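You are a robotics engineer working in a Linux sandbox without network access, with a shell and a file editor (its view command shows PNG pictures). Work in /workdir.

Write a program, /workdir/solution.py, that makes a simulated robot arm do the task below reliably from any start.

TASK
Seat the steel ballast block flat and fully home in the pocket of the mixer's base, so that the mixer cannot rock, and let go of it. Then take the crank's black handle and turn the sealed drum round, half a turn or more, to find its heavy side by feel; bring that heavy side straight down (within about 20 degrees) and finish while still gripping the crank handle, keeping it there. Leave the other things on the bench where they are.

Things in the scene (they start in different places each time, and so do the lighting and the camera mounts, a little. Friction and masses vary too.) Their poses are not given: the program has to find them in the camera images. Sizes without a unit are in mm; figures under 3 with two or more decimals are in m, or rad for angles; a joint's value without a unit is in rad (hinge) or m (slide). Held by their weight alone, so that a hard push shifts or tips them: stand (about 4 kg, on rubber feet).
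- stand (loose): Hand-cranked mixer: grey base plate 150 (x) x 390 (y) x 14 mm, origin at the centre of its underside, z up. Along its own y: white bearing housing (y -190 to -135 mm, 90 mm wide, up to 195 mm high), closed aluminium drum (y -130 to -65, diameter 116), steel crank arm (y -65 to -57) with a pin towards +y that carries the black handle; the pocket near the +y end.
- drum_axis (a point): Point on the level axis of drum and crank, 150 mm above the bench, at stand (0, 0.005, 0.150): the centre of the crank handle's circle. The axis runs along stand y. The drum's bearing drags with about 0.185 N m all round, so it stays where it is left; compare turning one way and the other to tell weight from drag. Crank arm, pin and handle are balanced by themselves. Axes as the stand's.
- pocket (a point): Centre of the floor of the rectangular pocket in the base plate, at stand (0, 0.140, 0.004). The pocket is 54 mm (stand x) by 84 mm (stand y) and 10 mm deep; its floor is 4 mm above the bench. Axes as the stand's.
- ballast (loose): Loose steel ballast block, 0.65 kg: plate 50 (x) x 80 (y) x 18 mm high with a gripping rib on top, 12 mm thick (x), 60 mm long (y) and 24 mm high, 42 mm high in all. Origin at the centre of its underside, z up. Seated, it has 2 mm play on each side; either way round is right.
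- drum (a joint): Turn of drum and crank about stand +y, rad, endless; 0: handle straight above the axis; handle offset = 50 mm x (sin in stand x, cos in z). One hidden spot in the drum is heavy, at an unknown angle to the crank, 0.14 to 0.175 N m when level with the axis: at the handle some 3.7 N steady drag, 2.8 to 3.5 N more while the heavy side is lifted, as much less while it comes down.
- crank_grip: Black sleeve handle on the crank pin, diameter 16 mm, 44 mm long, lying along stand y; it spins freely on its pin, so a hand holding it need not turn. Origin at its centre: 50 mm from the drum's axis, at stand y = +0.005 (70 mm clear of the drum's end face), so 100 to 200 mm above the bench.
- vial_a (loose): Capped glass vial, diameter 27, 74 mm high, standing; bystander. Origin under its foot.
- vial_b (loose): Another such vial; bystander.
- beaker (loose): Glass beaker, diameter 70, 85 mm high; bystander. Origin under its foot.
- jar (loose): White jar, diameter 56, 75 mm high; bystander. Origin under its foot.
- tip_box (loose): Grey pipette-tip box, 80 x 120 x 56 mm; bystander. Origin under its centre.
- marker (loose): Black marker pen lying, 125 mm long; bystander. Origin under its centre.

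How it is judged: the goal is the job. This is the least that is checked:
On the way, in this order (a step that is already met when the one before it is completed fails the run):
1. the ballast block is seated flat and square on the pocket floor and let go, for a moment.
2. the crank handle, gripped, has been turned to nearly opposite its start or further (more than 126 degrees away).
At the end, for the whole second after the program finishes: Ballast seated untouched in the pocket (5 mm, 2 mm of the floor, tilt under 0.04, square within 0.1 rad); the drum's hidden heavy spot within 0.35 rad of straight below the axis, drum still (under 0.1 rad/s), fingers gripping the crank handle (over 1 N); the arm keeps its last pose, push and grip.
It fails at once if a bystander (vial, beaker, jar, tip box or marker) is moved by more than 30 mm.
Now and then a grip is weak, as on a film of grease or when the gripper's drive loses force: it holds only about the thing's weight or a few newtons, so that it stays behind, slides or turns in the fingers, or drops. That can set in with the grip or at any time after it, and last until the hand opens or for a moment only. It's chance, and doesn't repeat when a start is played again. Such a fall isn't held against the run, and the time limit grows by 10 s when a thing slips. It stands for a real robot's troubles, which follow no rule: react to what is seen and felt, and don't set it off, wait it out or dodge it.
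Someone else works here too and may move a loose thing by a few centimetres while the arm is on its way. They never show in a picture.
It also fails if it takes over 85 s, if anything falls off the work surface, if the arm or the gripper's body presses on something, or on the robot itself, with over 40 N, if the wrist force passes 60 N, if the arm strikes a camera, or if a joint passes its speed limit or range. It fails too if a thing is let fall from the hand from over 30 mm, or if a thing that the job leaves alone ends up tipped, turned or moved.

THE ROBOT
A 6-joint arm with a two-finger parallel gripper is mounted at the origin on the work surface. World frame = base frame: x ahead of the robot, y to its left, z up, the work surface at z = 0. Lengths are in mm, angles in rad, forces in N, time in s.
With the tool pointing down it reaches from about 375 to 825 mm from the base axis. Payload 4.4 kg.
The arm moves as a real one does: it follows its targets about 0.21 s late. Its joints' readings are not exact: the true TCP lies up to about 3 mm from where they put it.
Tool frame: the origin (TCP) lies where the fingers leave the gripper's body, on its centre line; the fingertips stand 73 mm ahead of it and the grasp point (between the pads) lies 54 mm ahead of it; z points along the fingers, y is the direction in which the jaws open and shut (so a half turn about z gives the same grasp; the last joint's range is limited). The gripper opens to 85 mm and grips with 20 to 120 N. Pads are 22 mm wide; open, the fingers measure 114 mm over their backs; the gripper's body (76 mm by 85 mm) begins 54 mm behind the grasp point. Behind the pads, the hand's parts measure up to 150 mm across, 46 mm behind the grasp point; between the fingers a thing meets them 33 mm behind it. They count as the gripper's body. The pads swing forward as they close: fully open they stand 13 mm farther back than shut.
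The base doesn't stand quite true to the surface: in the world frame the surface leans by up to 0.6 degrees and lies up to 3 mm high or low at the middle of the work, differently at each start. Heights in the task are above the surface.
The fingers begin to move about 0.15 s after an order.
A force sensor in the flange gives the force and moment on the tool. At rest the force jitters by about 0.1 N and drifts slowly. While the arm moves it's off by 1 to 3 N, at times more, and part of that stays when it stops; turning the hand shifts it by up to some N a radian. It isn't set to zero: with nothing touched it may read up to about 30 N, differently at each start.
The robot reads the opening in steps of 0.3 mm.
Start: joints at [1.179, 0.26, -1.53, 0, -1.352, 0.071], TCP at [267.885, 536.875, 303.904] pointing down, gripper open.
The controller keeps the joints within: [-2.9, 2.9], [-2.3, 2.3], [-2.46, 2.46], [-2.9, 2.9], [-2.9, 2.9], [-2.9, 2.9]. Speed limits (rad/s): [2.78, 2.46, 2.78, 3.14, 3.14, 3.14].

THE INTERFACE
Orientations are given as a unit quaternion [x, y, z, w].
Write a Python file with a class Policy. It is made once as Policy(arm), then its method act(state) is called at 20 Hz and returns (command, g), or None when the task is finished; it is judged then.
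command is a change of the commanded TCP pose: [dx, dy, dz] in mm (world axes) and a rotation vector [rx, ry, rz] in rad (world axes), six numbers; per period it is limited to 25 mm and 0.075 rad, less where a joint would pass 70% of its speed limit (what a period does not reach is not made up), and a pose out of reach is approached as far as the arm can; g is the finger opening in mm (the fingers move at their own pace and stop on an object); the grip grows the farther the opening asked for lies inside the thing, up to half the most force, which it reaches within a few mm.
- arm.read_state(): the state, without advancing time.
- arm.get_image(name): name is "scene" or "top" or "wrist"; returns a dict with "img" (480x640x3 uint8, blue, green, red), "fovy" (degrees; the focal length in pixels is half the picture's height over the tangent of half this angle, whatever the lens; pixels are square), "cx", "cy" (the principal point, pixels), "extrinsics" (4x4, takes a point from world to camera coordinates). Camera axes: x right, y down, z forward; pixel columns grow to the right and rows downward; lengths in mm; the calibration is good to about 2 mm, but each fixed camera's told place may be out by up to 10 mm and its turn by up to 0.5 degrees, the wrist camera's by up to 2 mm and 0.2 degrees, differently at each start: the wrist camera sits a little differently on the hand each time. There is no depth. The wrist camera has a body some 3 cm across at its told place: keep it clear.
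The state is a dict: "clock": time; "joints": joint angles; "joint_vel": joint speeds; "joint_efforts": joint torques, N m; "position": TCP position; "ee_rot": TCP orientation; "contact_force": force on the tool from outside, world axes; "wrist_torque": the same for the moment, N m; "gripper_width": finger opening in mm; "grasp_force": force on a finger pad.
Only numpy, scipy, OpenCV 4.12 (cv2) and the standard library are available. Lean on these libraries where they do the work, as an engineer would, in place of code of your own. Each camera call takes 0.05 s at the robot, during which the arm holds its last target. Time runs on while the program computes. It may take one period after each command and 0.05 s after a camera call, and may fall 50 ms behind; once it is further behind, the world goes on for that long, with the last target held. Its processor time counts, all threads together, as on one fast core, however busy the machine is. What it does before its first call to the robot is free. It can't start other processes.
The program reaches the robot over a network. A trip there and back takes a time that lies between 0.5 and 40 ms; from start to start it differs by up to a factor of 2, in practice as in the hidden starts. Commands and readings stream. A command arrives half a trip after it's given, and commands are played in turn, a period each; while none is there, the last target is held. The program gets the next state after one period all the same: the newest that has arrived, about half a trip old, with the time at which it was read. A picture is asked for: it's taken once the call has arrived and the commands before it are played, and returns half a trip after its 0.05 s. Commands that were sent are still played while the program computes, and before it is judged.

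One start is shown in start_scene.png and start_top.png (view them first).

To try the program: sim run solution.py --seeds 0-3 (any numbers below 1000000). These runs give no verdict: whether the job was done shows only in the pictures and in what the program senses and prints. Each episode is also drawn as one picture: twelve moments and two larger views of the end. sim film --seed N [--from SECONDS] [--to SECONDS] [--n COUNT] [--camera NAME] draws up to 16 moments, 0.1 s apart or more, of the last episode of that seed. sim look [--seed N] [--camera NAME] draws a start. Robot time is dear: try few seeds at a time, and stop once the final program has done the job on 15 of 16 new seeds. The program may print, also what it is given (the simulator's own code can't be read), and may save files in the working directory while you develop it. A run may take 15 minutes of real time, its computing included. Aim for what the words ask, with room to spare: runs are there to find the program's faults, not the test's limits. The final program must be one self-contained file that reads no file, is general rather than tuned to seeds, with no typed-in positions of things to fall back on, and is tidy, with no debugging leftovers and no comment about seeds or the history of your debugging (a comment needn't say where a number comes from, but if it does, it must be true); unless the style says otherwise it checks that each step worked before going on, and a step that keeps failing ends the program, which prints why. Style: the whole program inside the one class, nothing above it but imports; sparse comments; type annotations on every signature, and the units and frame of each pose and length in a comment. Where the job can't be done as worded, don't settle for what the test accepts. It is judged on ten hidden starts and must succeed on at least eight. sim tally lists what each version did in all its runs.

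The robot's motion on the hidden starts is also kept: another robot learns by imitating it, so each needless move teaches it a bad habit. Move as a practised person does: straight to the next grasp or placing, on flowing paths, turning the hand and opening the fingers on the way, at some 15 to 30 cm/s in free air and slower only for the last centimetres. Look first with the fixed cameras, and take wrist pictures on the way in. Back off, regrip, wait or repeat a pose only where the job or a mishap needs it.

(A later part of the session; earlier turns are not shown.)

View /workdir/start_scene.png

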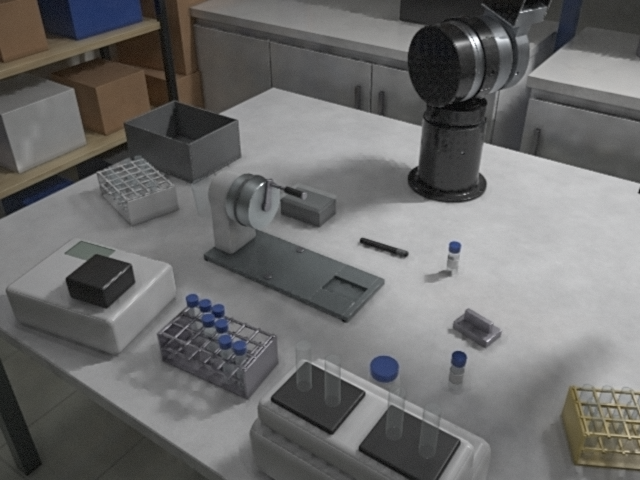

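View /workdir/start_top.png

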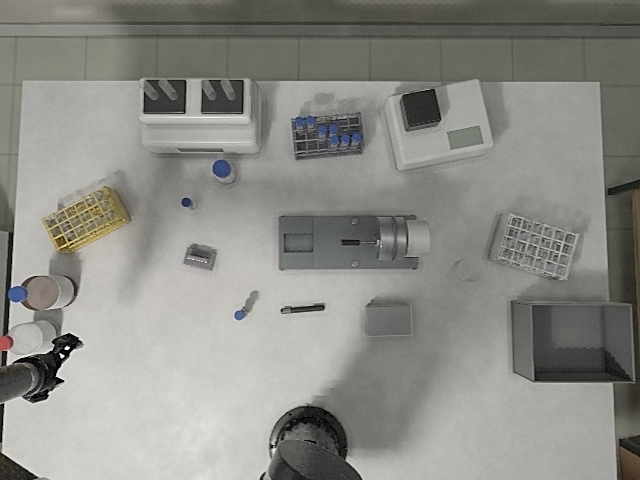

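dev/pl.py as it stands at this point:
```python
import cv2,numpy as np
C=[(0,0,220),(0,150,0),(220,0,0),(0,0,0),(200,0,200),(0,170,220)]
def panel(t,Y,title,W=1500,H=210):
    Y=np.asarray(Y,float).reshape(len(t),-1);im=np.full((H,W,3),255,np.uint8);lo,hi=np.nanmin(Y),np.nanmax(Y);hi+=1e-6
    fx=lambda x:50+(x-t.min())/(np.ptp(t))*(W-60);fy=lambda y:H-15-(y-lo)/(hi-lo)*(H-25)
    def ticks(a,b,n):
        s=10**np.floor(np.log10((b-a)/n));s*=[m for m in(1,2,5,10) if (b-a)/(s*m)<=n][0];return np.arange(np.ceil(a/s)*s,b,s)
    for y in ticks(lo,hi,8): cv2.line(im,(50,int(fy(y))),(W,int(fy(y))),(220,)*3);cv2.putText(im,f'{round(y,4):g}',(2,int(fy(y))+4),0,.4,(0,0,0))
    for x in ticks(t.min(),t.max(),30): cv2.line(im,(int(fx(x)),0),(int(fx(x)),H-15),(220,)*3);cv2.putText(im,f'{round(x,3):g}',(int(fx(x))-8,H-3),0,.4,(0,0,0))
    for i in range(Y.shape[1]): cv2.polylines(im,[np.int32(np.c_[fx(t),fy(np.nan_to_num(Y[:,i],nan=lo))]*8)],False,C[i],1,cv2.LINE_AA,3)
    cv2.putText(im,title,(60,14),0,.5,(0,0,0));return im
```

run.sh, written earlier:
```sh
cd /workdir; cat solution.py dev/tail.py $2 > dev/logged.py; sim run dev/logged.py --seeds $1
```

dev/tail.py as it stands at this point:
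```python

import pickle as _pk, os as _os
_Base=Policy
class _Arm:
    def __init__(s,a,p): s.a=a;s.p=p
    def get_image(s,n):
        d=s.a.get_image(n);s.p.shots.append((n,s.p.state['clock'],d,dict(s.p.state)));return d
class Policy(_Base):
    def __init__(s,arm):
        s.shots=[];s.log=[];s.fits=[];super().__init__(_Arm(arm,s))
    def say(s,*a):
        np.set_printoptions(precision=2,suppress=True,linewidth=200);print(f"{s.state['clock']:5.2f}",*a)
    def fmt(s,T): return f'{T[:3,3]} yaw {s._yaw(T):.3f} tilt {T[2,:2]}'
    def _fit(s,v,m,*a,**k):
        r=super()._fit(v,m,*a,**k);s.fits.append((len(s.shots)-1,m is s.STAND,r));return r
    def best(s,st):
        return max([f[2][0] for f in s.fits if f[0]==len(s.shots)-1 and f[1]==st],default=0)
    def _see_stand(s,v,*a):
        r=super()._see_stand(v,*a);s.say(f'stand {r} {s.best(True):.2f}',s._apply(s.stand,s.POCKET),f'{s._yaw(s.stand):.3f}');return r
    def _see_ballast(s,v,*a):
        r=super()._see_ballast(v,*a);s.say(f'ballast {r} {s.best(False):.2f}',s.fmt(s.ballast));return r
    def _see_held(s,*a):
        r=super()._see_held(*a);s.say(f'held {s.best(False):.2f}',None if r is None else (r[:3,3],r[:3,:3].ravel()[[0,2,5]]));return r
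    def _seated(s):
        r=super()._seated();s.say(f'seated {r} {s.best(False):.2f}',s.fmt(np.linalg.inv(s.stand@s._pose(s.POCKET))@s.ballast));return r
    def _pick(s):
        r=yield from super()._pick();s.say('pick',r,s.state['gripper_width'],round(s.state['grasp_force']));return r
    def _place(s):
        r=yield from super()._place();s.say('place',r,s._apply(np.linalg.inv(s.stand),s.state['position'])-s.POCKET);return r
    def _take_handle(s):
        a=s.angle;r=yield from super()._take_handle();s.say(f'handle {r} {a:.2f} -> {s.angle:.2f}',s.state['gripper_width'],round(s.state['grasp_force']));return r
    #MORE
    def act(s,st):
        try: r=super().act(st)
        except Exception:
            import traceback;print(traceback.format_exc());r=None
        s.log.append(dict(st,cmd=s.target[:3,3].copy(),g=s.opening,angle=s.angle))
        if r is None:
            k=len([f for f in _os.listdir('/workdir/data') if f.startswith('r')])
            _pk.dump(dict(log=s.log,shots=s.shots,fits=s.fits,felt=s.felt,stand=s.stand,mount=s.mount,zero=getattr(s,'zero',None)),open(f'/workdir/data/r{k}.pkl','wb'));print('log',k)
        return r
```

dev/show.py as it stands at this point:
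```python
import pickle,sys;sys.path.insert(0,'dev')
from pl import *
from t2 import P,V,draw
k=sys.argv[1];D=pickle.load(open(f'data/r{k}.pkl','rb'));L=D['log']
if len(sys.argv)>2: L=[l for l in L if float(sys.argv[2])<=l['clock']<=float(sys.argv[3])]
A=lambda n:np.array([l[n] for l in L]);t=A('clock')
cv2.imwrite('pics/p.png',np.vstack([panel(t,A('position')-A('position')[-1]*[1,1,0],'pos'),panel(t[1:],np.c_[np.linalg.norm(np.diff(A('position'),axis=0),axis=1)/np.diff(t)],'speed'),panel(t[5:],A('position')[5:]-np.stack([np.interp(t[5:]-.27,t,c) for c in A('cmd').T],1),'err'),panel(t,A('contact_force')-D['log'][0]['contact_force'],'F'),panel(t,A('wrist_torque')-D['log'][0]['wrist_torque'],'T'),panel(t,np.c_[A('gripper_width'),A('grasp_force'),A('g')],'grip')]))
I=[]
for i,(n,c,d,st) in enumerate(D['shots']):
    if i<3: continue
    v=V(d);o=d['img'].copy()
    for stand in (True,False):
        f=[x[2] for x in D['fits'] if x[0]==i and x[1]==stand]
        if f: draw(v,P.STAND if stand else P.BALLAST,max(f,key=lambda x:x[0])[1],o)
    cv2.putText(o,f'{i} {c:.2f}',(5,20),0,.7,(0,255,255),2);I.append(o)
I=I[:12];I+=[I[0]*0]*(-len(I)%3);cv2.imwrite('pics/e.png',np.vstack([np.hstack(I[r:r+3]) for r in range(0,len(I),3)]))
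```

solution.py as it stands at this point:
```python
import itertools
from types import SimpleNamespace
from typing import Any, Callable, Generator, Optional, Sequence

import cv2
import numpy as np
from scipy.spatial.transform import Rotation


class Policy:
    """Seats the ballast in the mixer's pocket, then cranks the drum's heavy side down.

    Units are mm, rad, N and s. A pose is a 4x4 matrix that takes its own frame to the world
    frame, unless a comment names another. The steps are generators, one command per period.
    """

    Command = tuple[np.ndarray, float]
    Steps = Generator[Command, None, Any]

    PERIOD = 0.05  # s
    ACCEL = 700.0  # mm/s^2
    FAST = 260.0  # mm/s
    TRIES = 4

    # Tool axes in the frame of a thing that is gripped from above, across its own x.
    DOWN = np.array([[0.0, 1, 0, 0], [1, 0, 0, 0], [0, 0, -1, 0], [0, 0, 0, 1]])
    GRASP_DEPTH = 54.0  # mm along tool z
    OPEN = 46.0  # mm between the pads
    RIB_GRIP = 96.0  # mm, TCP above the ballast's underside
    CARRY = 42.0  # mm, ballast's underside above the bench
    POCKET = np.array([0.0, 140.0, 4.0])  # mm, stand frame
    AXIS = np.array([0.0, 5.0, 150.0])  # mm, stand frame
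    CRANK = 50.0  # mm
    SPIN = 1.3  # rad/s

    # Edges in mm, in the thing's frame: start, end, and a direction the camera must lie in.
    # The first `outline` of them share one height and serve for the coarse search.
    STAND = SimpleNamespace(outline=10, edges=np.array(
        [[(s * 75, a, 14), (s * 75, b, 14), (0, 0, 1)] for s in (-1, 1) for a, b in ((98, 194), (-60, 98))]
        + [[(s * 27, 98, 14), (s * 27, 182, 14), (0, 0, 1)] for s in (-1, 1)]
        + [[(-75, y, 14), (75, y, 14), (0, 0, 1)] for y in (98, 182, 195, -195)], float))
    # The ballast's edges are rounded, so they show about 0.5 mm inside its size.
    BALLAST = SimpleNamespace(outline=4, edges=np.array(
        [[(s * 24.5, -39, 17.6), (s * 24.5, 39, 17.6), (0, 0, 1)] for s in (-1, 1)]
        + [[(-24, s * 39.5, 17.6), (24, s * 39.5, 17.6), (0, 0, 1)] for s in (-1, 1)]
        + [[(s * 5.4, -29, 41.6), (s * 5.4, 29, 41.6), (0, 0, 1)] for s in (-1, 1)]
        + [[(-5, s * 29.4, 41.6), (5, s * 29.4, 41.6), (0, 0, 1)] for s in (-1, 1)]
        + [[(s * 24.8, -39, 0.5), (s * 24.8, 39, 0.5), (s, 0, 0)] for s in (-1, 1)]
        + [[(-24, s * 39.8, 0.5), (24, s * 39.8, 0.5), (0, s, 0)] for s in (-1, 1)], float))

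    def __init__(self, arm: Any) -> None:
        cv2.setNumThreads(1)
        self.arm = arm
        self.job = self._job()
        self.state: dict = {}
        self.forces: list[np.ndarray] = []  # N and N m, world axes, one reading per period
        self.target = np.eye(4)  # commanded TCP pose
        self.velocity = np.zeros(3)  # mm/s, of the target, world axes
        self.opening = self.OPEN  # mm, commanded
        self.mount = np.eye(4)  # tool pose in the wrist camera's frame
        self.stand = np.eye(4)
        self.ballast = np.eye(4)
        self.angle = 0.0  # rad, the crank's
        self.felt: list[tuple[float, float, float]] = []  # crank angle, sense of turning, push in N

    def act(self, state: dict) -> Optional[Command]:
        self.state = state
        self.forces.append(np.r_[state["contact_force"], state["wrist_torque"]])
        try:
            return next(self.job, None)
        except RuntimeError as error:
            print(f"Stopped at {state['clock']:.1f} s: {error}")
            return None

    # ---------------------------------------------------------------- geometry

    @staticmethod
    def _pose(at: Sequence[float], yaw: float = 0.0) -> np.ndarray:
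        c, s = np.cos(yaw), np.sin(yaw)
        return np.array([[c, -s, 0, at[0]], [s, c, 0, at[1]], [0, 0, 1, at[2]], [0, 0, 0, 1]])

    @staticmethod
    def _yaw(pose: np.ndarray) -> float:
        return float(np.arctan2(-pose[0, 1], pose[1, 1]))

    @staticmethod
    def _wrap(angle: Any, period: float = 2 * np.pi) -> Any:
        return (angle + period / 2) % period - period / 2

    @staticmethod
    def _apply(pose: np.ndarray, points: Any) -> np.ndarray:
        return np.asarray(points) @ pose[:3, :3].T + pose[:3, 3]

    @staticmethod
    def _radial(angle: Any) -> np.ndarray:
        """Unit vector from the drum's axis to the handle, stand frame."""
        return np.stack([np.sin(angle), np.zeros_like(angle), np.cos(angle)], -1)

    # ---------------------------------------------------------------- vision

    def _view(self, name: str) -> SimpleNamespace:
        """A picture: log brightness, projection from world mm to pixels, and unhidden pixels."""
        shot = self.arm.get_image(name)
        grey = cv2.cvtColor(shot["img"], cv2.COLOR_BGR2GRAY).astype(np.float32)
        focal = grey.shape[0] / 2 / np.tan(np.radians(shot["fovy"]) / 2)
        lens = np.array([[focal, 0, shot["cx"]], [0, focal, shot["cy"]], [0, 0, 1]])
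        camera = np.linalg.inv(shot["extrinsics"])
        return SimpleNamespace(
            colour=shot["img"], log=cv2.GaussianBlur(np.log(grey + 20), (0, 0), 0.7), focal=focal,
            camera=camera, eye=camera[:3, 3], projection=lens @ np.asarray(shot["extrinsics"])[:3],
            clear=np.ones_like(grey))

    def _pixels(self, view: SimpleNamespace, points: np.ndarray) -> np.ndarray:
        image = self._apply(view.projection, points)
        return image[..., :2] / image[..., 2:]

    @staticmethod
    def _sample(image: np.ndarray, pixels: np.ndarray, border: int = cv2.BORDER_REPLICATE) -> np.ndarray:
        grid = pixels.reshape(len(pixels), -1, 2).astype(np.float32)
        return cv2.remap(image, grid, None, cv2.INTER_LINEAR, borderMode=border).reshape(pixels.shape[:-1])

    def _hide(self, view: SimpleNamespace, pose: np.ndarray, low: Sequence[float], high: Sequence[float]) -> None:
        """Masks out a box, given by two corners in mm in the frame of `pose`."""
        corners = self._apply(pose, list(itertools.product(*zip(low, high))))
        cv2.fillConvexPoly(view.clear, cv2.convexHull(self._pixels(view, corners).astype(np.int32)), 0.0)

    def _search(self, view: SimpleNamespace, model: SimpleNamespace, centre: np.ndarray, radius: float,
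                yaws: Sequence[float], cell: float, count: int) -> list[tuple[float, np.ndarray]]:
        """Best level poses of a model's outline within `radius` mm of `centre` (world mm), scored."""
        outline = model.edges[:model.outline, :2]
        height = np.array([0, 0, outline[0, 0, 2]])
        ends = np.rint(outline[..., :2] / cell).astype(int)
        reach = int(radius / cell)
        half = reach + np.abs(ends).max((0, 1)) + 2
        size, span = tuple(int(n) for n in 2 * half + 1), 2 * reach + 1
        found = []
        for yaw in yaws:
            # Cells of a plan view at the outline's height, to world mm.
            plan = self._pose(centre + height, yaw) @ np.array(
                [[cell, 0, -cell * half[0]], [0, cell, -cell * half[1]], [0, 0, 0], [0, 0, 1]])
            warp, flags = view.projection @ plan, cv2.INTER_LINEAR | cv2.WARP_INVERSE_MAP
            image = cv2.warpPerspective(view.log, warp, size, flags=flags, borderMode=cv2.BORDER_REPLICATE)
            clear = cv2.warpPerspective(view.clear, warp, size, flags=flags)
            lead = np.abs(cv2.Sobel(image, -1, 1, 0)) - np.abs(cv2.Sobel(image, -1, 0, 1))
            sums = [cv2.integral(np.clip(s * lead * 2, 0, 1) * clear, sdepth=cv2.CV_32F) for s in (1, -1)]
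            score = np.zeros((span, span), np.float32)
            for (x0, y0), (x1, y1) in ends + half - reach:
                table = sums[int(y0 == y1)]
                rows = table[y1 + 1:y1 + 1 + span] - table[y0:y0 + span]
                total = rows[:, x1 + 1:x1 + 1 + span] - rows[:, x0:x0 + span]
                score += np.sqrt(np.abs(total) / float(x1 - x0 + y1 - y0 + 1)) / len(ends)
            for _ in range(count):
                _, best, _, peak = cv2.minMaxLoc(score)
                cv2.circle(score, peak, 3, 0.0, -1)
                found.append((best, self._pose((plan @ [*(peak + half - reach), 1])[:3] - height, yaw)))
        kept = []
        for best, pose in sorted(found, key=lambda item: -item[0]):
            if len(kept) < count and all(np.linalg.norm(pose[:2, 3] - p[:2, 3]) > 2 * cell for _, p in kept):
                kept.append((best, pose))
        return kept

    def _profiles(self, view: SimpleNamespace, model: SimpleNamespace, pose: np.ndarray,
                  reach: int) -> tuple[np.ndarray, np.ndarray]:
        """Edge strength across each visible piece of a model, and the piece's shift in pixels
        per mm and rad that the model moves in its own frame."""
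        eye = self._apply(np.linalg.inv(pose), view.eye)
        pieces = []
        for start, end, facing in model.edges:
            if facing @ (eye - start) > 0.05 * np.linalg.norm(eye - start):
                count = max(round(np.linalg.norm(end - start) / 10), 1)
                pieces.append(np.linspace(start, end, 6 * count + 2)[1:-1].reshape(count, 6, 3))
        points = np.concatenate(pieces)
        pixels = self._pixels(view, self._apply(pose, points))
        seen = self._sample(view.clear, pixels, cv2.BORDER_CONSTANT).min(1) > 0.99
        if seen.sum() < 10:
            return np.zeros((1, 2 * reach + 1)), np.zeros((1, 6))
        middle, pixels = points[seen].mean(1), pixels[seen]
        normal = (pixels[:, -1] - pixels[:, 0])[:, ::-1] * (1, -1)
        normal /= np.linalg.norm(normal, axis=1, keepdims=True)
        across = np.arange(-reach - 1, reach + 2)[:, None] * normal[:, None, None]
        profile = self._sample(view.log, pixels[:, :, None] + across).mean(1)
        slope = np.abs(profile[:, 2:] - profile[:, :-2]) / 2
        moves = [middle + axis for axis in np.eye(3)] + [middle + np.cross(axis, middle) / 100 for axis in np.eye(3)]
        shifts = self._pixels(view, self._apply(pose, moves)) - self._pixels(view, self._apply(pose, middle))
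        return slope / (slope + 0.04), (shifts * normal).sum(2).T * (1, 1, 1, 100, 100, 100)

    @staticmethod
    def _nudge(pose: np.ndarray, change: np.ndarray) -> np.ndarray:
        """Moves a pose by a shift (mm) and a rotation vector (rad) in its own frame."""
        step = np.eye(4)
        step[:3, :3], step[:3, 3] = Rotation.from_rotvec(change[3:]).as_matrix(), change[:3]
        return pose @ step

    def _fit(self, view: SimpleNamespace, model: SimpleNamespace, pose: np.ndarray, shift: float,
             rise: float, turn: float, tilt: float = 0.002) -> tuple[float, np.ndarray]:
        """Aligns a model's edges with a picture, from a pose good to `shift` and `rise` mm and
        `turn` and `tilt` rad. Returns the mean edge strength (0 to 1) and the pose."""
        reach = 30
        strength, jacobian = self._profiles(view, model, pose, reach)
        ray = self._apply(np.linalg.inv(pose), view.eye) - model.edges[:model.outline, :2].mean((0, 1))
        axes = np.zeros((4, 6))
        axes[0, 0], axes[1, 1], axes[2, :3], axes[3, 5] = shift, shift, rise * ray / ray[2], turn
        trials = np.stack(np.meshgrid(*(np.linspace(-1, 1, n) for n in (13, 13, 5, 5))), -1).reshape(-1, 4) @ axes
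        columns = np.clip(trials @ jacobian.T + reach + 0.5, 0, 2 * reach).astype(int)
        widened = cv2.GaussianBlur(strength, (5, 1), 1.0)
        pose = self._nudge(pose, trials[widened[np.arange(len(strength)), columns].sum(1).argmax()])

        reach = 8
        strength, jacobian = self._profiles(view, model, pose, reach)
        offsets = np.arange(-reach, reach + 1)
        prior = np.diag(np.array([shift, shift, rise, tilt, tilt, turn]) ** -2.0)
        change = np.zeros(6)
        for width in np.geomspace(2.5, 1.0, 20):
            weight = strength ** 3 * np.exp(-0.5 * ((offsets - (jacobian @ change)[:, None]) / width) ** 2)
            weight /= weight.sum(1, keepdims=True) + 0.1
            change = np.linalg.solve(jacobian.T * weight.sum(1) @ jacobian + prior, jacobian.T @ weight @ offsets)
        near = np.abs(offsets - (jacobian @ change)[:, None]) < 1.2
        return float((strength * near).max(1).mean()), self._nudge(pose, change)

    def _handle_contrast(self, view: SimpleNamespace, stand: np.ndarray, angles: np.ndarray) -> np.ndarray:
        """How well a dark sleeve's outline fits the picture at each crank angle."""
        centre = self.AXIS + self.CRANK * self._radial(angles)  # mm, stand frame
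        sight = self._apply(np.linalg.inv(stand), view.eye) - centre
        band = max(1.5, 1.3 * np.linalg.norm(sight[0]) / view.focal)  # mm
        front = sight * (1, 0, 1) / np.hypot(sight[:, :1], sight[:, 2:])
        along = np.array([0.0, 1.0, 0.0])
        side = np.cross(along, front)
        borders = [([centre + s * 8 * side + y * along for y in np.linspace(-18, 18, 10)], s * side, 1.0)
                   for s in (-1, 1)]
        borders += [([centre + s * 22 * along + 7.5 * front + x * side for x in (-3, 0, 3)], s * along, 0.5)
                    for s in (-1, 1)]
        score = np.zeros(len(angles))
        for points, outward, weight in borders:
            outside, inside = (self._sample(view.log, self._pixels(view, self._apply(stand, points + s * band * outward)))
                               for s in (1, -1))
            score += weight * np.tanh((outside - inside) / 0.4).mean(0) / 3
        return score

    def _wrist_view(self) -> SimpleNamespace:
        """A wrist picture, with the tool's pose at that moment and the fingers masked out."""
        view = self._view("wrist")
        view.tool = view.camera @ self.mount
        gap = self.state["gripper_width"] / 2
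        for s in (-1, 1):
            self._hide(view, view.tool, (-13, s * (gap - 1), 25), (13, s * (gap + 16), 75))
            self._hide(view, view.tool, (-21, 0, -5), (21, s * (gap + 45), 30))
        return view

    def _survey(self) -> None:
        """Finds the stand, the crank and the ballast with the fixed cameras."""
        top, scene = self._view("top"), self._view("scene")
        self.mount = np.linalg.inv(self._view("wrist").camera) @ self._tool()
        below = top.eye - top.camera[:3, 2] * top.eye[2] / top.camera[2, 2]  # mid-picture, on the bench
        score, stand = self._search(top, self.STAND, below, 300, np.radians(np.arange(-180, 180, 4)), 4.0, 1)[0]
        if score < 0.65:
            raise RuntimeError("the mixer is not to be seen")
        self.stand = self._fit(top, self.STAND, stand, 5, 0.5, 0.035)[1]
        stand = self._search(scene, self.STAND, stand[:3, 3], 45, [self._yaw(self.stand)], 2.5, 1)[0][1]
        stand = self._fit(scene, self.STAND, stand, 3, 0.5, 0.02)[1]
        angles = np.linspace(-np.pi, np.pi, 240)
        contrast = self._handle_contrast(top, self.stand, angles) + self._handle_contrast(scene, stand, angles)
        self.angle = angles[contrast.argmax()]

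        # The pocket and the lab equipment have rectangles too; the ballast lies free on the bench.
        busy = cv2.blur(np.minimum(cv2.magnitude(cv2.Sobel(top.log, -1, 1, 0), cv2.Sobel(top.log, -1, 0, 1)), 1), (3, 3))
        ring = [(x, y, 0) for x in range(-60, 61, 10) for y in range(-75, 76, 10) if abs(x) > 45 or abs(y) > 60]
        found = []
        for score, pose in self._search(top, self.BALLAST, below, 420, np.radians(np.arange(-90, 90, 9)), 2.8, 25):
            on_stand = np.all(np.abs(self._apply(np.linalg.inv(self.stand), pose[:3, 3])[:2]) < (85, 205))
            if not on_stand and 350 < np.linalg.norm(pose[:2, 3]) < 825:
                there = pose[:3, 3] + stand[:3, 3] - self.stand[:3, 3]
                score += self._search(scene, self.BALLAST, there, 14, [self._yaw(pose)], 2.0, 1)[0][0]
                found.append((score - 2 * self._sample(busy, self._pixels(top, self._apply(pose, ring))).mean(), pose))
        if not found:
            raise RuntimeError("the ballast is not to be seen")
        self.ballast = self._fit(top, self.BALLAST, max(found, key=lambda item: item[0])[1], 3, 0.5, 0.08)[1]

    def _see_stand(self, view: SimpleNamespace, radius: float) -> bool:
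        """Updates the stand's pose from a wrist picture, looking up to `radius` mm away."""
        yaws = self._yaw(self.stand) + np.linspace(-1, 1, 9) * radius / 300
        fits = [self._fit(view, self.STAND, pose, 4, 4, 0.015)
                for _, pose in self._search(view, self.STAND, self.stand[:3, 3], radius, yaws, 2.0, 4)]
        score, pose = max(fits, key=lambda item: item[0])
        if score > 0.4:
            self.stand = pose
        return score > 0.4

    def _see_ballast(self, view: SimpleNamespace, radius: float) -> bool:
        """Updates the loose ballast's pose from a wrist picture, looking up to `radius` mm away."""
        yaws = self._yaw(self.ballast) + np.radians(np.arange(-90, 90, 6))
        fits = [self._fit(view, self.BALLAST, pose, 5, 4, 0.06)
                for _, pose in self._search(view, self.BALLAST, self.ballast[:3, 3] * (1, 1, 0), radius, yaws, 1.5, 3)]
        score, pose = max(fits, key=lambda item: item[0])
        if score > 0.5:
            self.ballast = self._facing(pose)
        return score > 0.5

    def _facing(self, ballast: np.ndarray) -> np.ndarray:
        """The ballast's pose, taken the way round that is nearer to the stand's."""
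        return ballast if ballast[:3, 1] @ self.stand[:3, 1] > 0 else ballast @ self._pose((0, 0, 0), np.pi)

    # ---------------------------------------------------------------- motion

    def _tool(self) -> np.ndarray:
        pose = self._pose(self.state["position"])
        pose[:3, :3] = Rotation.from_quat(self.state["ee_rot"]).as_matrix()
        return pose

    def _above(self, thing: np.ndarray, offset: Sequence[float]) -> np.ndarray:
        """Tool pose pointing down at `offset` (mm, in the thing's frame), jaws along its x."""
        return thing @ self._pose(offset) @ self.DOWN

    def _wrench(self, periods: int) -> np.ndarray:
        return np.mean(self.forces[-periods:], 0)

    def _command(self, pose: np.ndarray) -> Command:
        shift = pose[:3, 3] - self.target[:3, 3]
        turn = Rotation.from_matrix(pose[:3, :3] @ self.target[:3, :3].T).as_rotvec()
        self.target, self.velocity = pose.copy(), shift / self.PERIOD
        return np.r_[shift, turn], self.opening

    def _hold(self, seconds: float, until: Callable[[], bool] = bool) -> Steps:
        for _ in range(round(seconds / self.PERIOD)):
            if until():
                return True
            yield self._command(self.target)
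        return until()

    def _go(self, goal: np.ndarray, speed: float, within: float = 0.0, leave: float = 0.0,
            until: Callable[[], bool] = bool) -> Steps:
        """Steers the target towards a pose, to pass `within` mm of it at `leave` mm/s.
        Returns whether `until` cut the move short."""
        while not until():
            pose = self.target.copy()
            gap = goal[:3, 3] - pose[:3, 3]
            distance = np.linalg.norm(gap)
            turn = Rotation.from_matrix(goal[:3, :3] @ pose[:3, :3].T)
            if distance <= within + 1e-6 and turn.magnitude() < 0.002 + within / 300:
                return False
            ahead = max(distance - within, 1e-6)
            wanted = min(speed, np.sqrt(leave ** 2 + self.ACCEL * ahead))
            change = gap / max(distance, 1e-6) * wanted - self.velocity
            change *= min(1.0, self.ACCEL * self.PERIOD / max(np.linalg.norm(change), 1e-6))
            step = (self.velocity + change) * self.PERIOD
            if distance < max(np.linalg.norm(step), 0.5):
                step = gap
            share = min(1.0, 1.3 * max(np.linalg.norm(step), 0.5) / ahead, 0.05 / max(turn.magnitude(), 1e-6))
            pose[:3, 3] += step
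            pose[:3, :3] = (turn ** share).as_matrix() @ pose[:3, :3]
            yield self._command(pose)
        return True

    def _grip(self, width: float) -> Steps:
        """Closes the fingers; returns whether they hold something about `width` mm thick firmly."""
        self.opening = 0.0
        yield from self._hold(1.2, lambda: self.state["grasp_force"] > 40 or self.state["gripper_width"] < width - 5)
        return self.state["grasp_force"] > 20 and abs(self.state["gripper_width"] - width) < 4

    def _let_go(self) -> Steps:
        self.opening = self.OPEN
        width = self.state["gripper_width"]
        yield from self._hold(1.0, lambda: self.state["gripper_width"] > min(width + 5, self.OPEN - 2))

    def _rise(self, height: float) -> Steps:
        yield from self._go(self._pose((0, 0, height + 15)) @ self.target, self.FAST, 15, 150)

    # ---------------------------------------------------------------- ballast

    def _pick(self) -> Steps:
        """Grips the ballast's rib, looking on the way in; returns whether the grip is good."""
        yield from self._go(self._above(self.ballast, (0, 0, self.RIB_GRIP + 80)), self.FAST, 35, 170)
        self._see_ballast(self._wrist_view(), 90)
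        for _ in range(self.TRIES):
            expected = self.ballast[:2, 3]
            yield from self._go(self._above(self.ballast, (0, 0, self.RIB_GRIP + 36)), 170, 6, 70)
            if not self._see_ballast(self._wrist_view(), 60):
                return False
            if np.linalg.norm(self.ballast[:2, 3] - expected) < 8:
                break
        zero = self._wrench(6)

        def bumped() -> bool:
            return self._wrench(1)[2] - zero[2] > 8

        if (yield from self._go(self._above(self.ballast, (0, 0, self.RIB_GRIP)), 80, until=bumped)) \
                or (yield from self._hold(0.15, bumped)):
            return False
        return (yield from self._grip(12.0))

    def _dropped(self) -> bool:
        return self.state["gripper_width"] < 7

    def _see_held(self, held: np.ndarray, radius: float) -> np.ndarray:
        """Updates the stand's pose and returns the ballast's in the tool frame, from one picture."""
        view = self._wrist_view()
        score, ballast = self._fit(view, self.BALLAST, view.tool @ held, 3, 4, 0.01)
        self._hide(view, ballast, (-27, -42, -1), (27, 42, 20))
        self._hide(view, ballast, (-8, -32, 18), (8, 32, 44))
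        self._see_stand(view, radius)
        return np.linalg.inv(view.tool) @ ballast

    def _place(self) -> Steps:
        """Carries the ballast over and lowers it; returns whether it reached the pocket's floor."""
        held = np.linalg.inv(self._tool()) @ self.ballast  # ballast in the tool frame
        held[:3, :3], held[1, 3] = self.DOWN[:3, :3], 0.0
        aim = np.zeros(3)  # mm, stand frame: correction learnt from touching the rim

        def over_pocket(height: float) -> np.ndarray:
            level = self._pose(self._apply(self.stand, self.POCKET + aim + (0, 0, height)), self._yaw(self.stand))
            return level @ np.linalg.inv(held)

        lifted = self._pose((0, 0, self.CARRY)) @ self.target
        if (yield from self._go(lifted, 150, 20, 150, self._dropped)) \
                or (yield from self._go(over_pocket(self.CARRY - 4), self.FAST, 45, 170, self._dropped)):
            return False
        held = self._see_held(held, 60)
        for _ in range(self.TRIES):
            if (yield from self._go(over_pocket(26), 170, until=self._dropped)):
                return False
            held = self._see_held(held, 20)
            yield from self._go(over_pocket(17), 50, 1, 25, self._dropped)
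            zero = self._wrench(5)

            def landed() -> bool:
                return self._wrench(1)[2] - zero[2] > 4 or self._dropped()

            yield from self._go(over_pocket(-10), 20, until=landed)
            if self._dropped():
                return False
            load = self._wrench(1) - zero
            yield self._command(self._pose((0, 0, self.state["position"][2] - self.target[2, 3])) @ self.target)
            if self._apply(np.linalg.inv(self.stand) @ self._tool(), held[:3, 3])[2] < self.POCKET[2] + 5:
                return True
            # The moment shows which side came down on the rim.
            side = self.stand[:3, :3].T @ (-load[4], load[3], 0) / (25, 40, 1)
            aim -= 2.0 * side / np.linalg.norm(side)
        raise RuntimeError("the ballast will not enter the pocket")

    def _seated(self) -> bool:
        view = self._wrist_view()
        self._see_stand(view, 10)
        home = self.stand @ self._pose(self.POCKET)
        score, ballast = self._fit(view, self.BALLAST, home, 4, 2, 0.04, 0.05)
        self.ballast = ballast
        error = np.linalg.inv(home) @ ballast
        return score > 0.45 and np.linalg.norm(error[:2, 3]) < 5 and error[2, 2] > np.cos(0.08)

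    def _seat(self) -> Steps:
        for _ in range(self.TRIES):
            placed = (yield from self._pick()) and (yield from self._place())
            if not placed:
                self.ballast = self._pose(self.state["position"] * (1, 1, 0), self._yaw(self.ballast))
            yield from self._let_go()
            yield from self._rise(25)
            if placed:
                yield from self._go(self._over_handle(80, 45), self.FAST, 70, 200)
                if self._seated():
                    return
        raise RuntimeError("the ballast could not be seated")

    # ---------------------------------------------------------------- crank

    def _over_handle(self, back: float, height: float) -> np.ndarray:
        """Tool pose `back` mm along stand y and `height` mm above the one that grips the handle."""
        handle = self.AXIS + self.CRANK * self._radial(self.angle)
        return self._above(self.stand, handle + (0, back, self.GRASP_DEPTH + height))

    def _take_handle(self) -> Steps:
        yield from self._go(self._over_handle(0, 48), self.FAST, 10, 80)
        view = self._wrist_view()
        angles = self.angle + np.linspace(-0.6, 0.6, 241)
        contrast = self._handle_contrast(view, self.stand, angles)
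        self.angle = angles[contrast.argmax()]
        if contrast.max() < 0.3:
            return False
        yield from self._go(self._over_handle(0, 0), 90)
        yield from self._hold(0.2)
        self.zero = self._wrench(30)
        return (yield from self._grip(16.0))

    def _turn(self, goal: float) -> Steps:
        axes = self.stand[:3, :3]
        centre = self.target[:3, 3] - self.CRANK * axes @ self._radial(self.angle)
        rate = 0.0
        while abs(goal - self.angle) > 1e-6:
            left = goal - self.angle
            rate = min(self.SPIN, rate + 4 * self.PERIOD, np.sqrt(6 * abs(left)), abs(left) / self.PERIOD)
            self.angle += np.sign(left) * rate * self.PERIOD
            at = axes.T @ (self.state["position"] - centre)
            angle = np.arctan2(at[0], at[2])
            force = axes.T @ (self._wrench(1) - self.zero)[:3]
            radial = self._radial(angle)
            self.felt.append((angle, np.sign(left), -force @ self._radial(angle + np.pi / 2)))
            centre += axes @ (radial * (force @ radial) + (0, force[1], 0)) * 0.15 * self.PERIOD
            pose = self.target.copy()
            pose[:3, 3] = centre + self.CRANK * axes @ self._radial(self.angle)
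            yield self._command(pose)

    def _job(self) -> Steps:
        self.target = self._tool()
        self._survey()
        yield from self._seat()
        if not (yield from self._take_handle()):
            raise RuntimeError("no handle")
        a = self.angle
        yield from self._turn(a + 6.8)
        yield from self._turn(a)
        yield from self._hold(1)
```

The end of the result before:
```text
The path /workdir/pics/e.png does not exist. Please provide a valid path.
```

```bash
cd /workdir; python3 - <<'E'
s=open('dev/tail.py').read()
a=s.index("        if r is None:\n            k=")
s=s[:a]+'''        if not hasattr(s,'f'):
            k=len([f for f in _os.listdir('/workdir/data') if f.startswith('r')]);s.f=open(f'/workdir/data/r{k}.pkl','wb');print('log',k);s.n=[0,0,0]
        _pk.dump((s.log[-1],s.shots[s.n[0]:],s.fits[s.n[1]:],s.felt[s.n[2]:],dict(stand=s.stand,mount=s.mount,zero=getattr(s,'zero',None))),s.f);s.f.flush();s.n=[len(s.shots),len(s.fits),len(s.felt)]
        return r
'''
open('dev/tail.py','w').write(s)
s=open('dev/show.py').read().replace("pickle.load(open(f'data/r{k}.pkl','rb'))","load(k)")
open('dev/show.py','w').write(s)
open('dev/pl.py','a').write('''
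import pickle
def load(k):
    D=dict(log=[],shots=[],fits=[],felt=[]);f=open(f'/workdir/data/r{k}.pkl','rb')
    while True:
        try: a,b,c,d,e=pickle.load(f)
        except Exception: return D
        D['log'].append(a);D['shots']+=b;D['fits']+=c;D['felt']+=d;D.update(e)
''')
E
sed -i 's/over_pocket(-10), 20,/over_pocket(-10), 8,/' solution.py; bash dev/run.sh 4-4; python3 dev/show.py 0
```

View /workdir/pics/p.png

View /workdir/pics/e.png

```text
seed 4: ran (13.88 s, 0.16 s of it while the program computed)
  peaks (forces smoothed over 0.04 s; joint_speed as a share of its limit): {'wrist_N': 29.88, 'joint_speed': 0.2}
  printed:
    log 0
     1.80 ballast True 0.63 [494.67258879 310.96424402  -3.92291442] yaw -0.444 tilt [ 0.0006398  -0.00030475]
     2.33 ballast True 0.67 [493.98 312.27  -3.28] yaw -0.449 tilt [-0. -0.]
     3.58 pick True 10.920000000000002 61
     4.97 stand True 0.56 [648.06  66.25   1.92] -0.248
     4.97 held 0.71 (array([ 2.34,  0.07, 91.52]), array([-0.,  0.,  0.]))
     5.56 stand True 0.48 [650.03  76.18   4.22] -0.259
     5.56 held 0.72 (array([ 2.08,  0.09, 91.88]), array([0.01, 0.  , 0.  ]))
     7.59 stand True 0.48 [650.02  76.2    3.77] -0.256
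     7.59 held 0.72 (array([ 2.56,  1.05, 88.44]), array([0.01, 0.  , 0.  ]))
     9.13 stand True 0.47 [649.96  76.06   3.94] -0.261
     9.13 held 0.65 (array([ 1.31, -0.39, 92.76]), array([0.01, 0.  , 0.  ]))
    11.17 stand True 0.42 [650.6   77.39   3.07] -0.227
    11.17 held 0.64 (array([ 1.92,  0.53, 90.04]), array([0.01, 0.  , 0.  ]))
    Stopped at 12.6 s: the ballast will not enter the pocket
seed 4 drawn, picture: /workdir/pics/film_16_4.png
1 run
```

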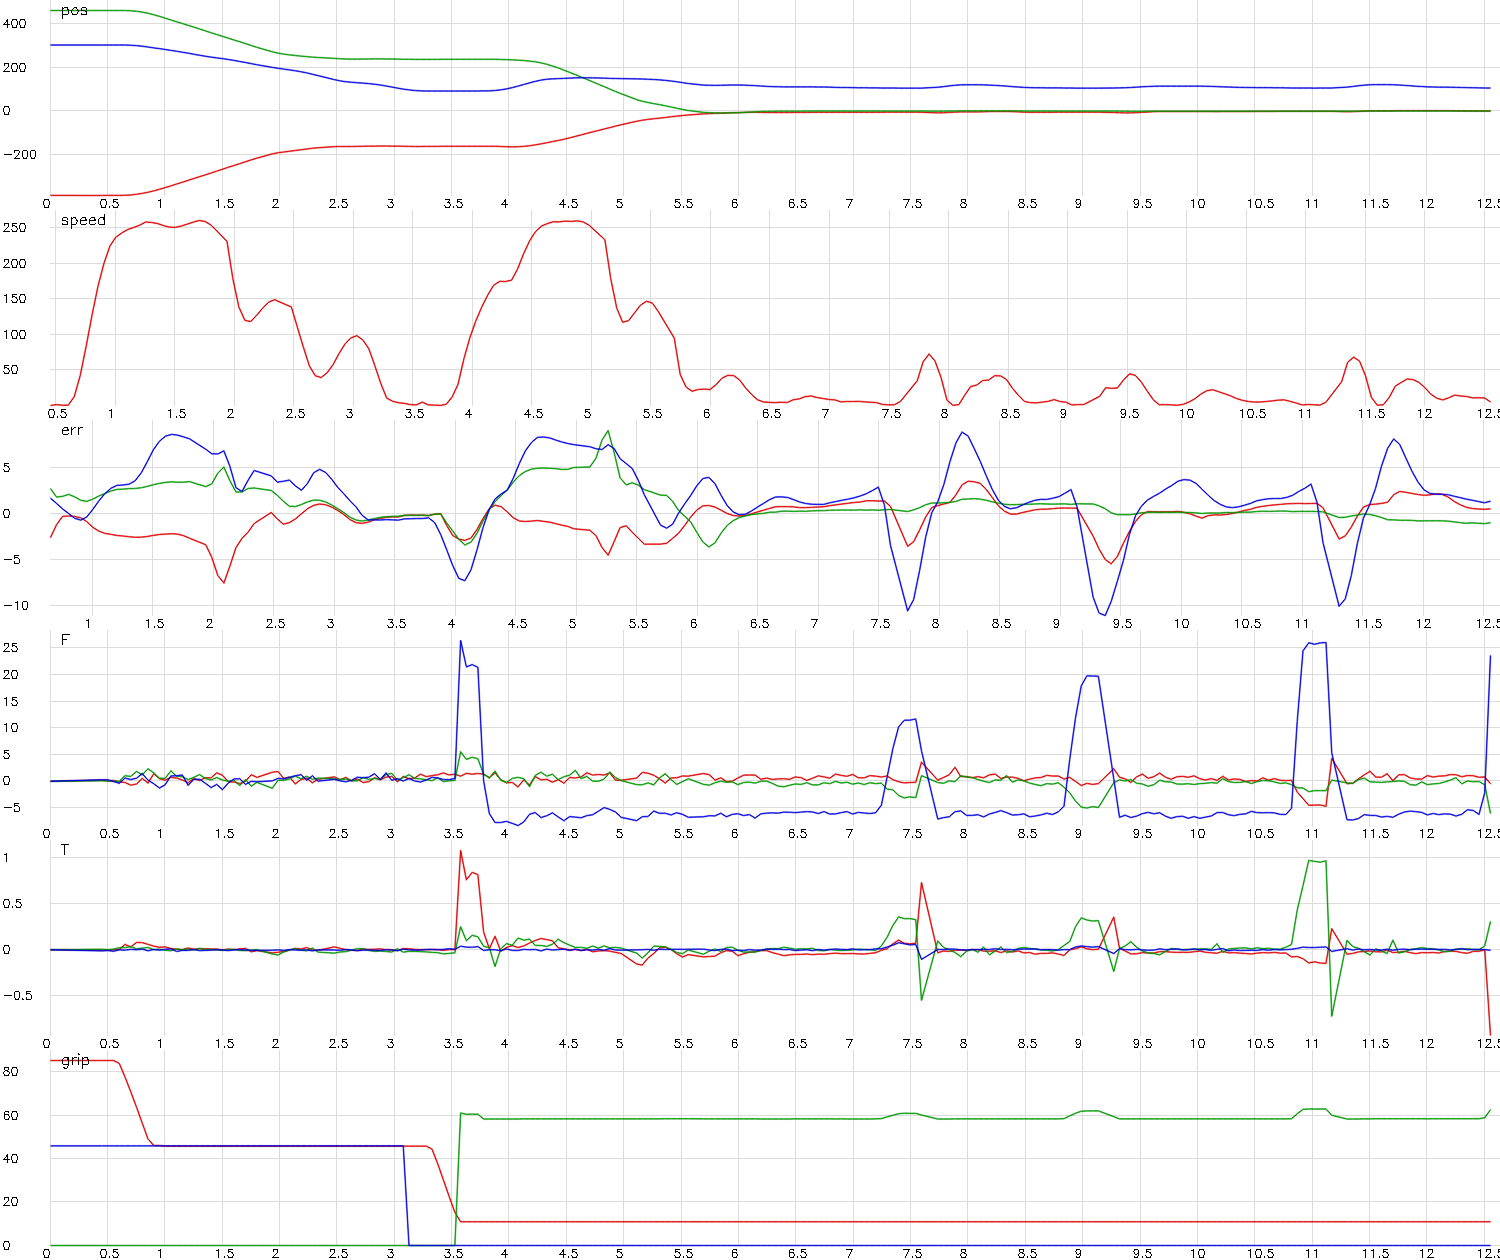

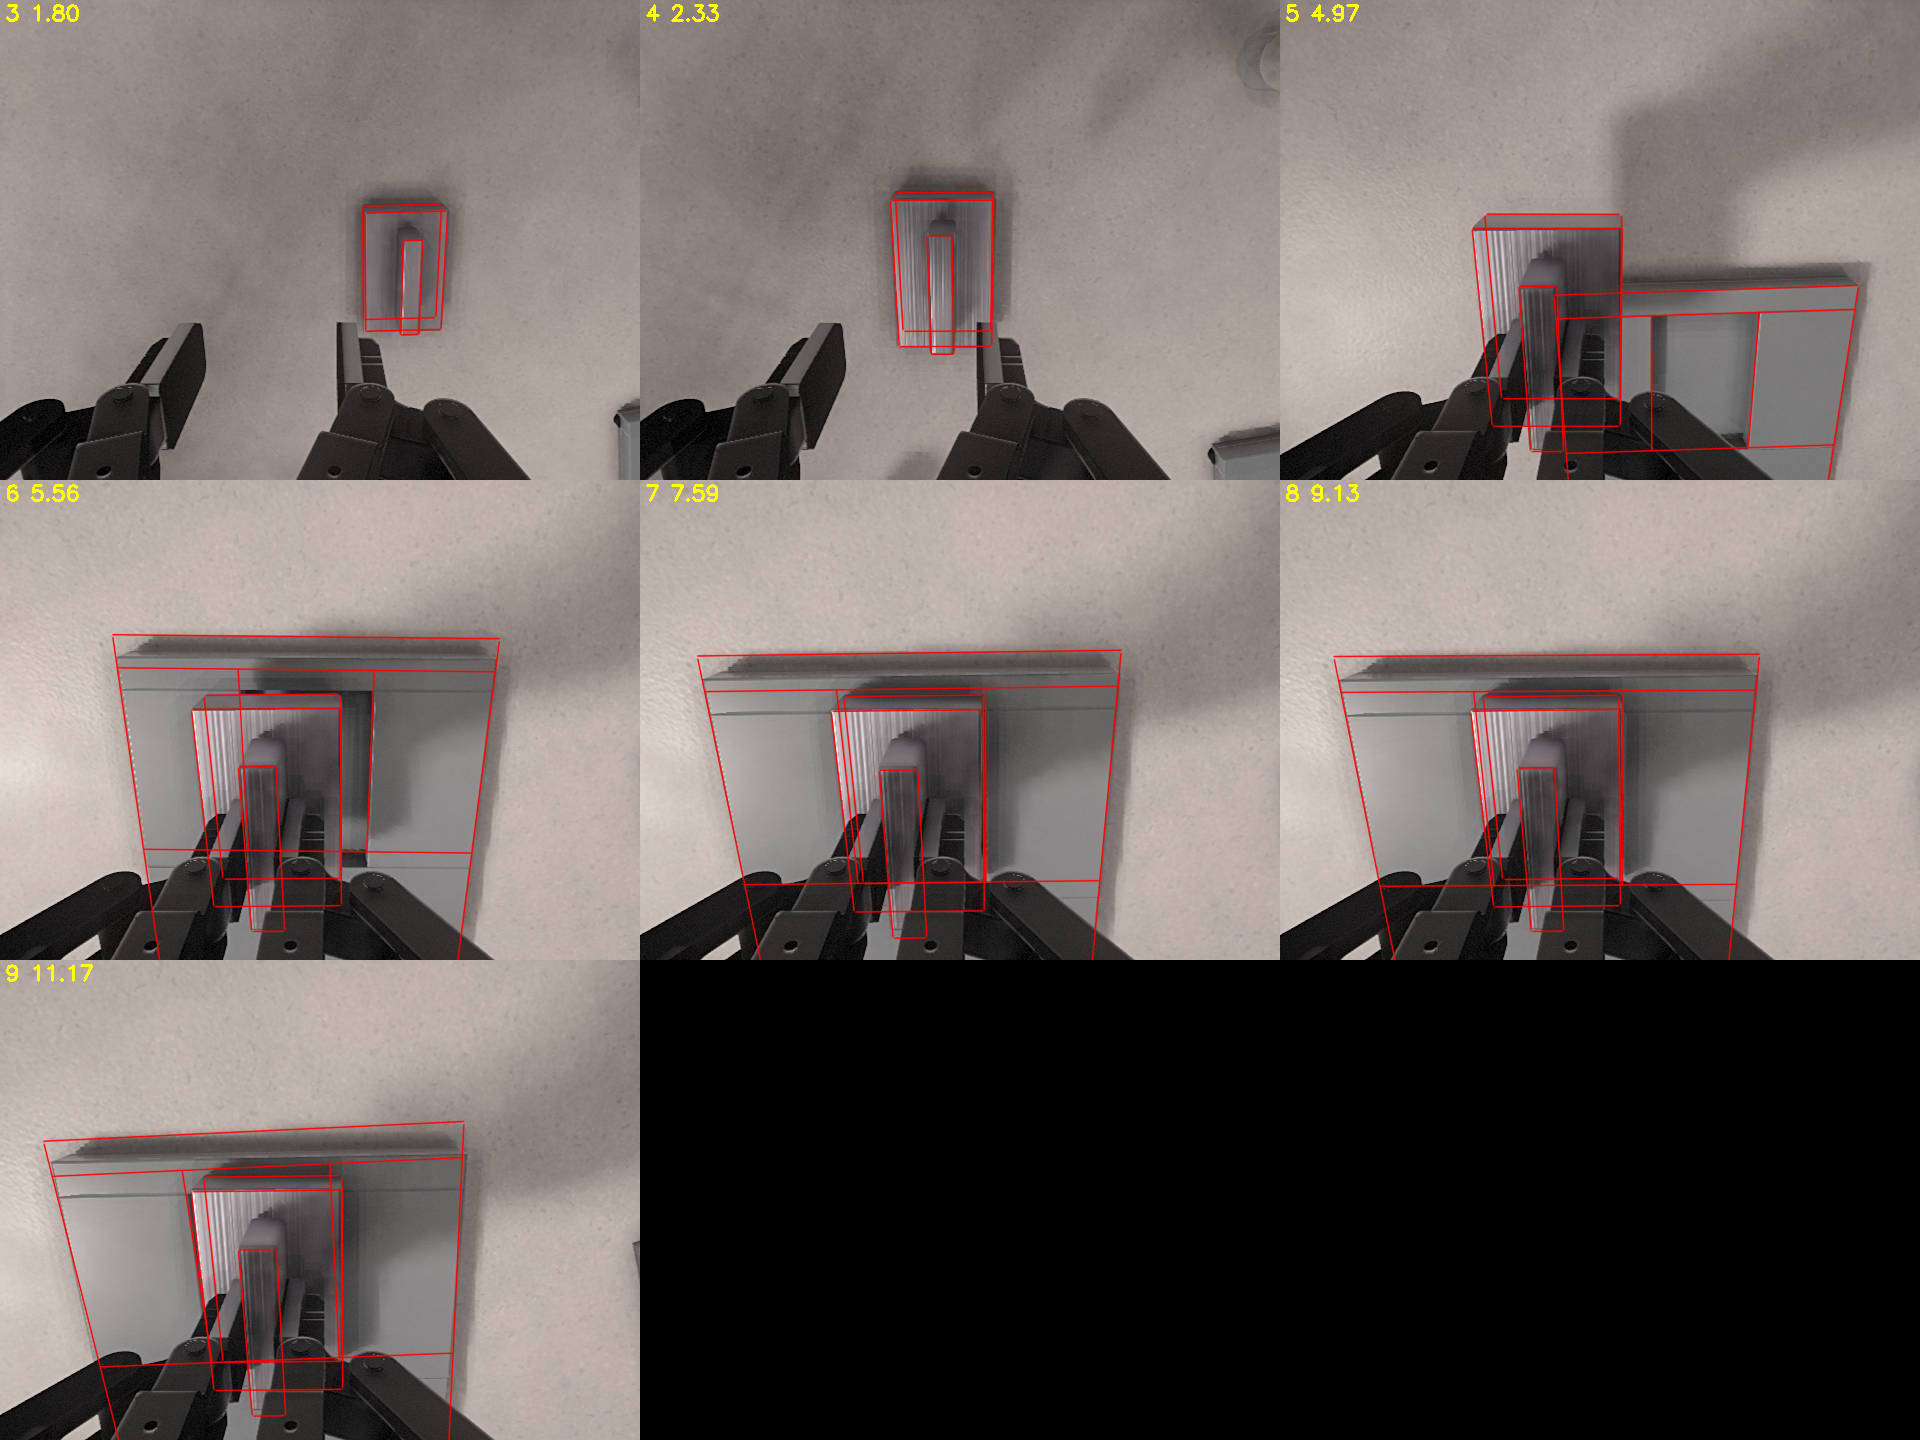

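```bash
cd /workdir; cat > dev/m5.py <<'E'
import sys;sys.path.insert(0,'dev')
from pl import *
I=[load(0)['shots'][6][2]['img'],pickle.load(open('data/e0.pkl','rb'))[1][6][2]['img'],pickle.load(open('data/e0.pkl','rb'))[1][5][2]['img']]
for k in (5,9,11,6,1,0): I.append(cv2.resize(pickle.load(open(f'data/g{k}.pkl','rb'))['top']['img'][150:330,200:440],(640,480),interpolation=cv2.INTER_NEAREST))
O=[]
for im in I:
    l=np.log(cv2.GaussianBlur(im.astype(np.float32),(0,0),1.5)+5);c=l[...,2]-l[...,0];O.append(np.uint8(np.clip(128+(c-np.median(c))*700,0,255)))
cv2.imwrite('pics/z.png',np.vstack([np.hstack(O[r:r+3]) for r in (0,3,6)]))
E
python3 dev/m5.py
```

View /workdir/pics/z.png

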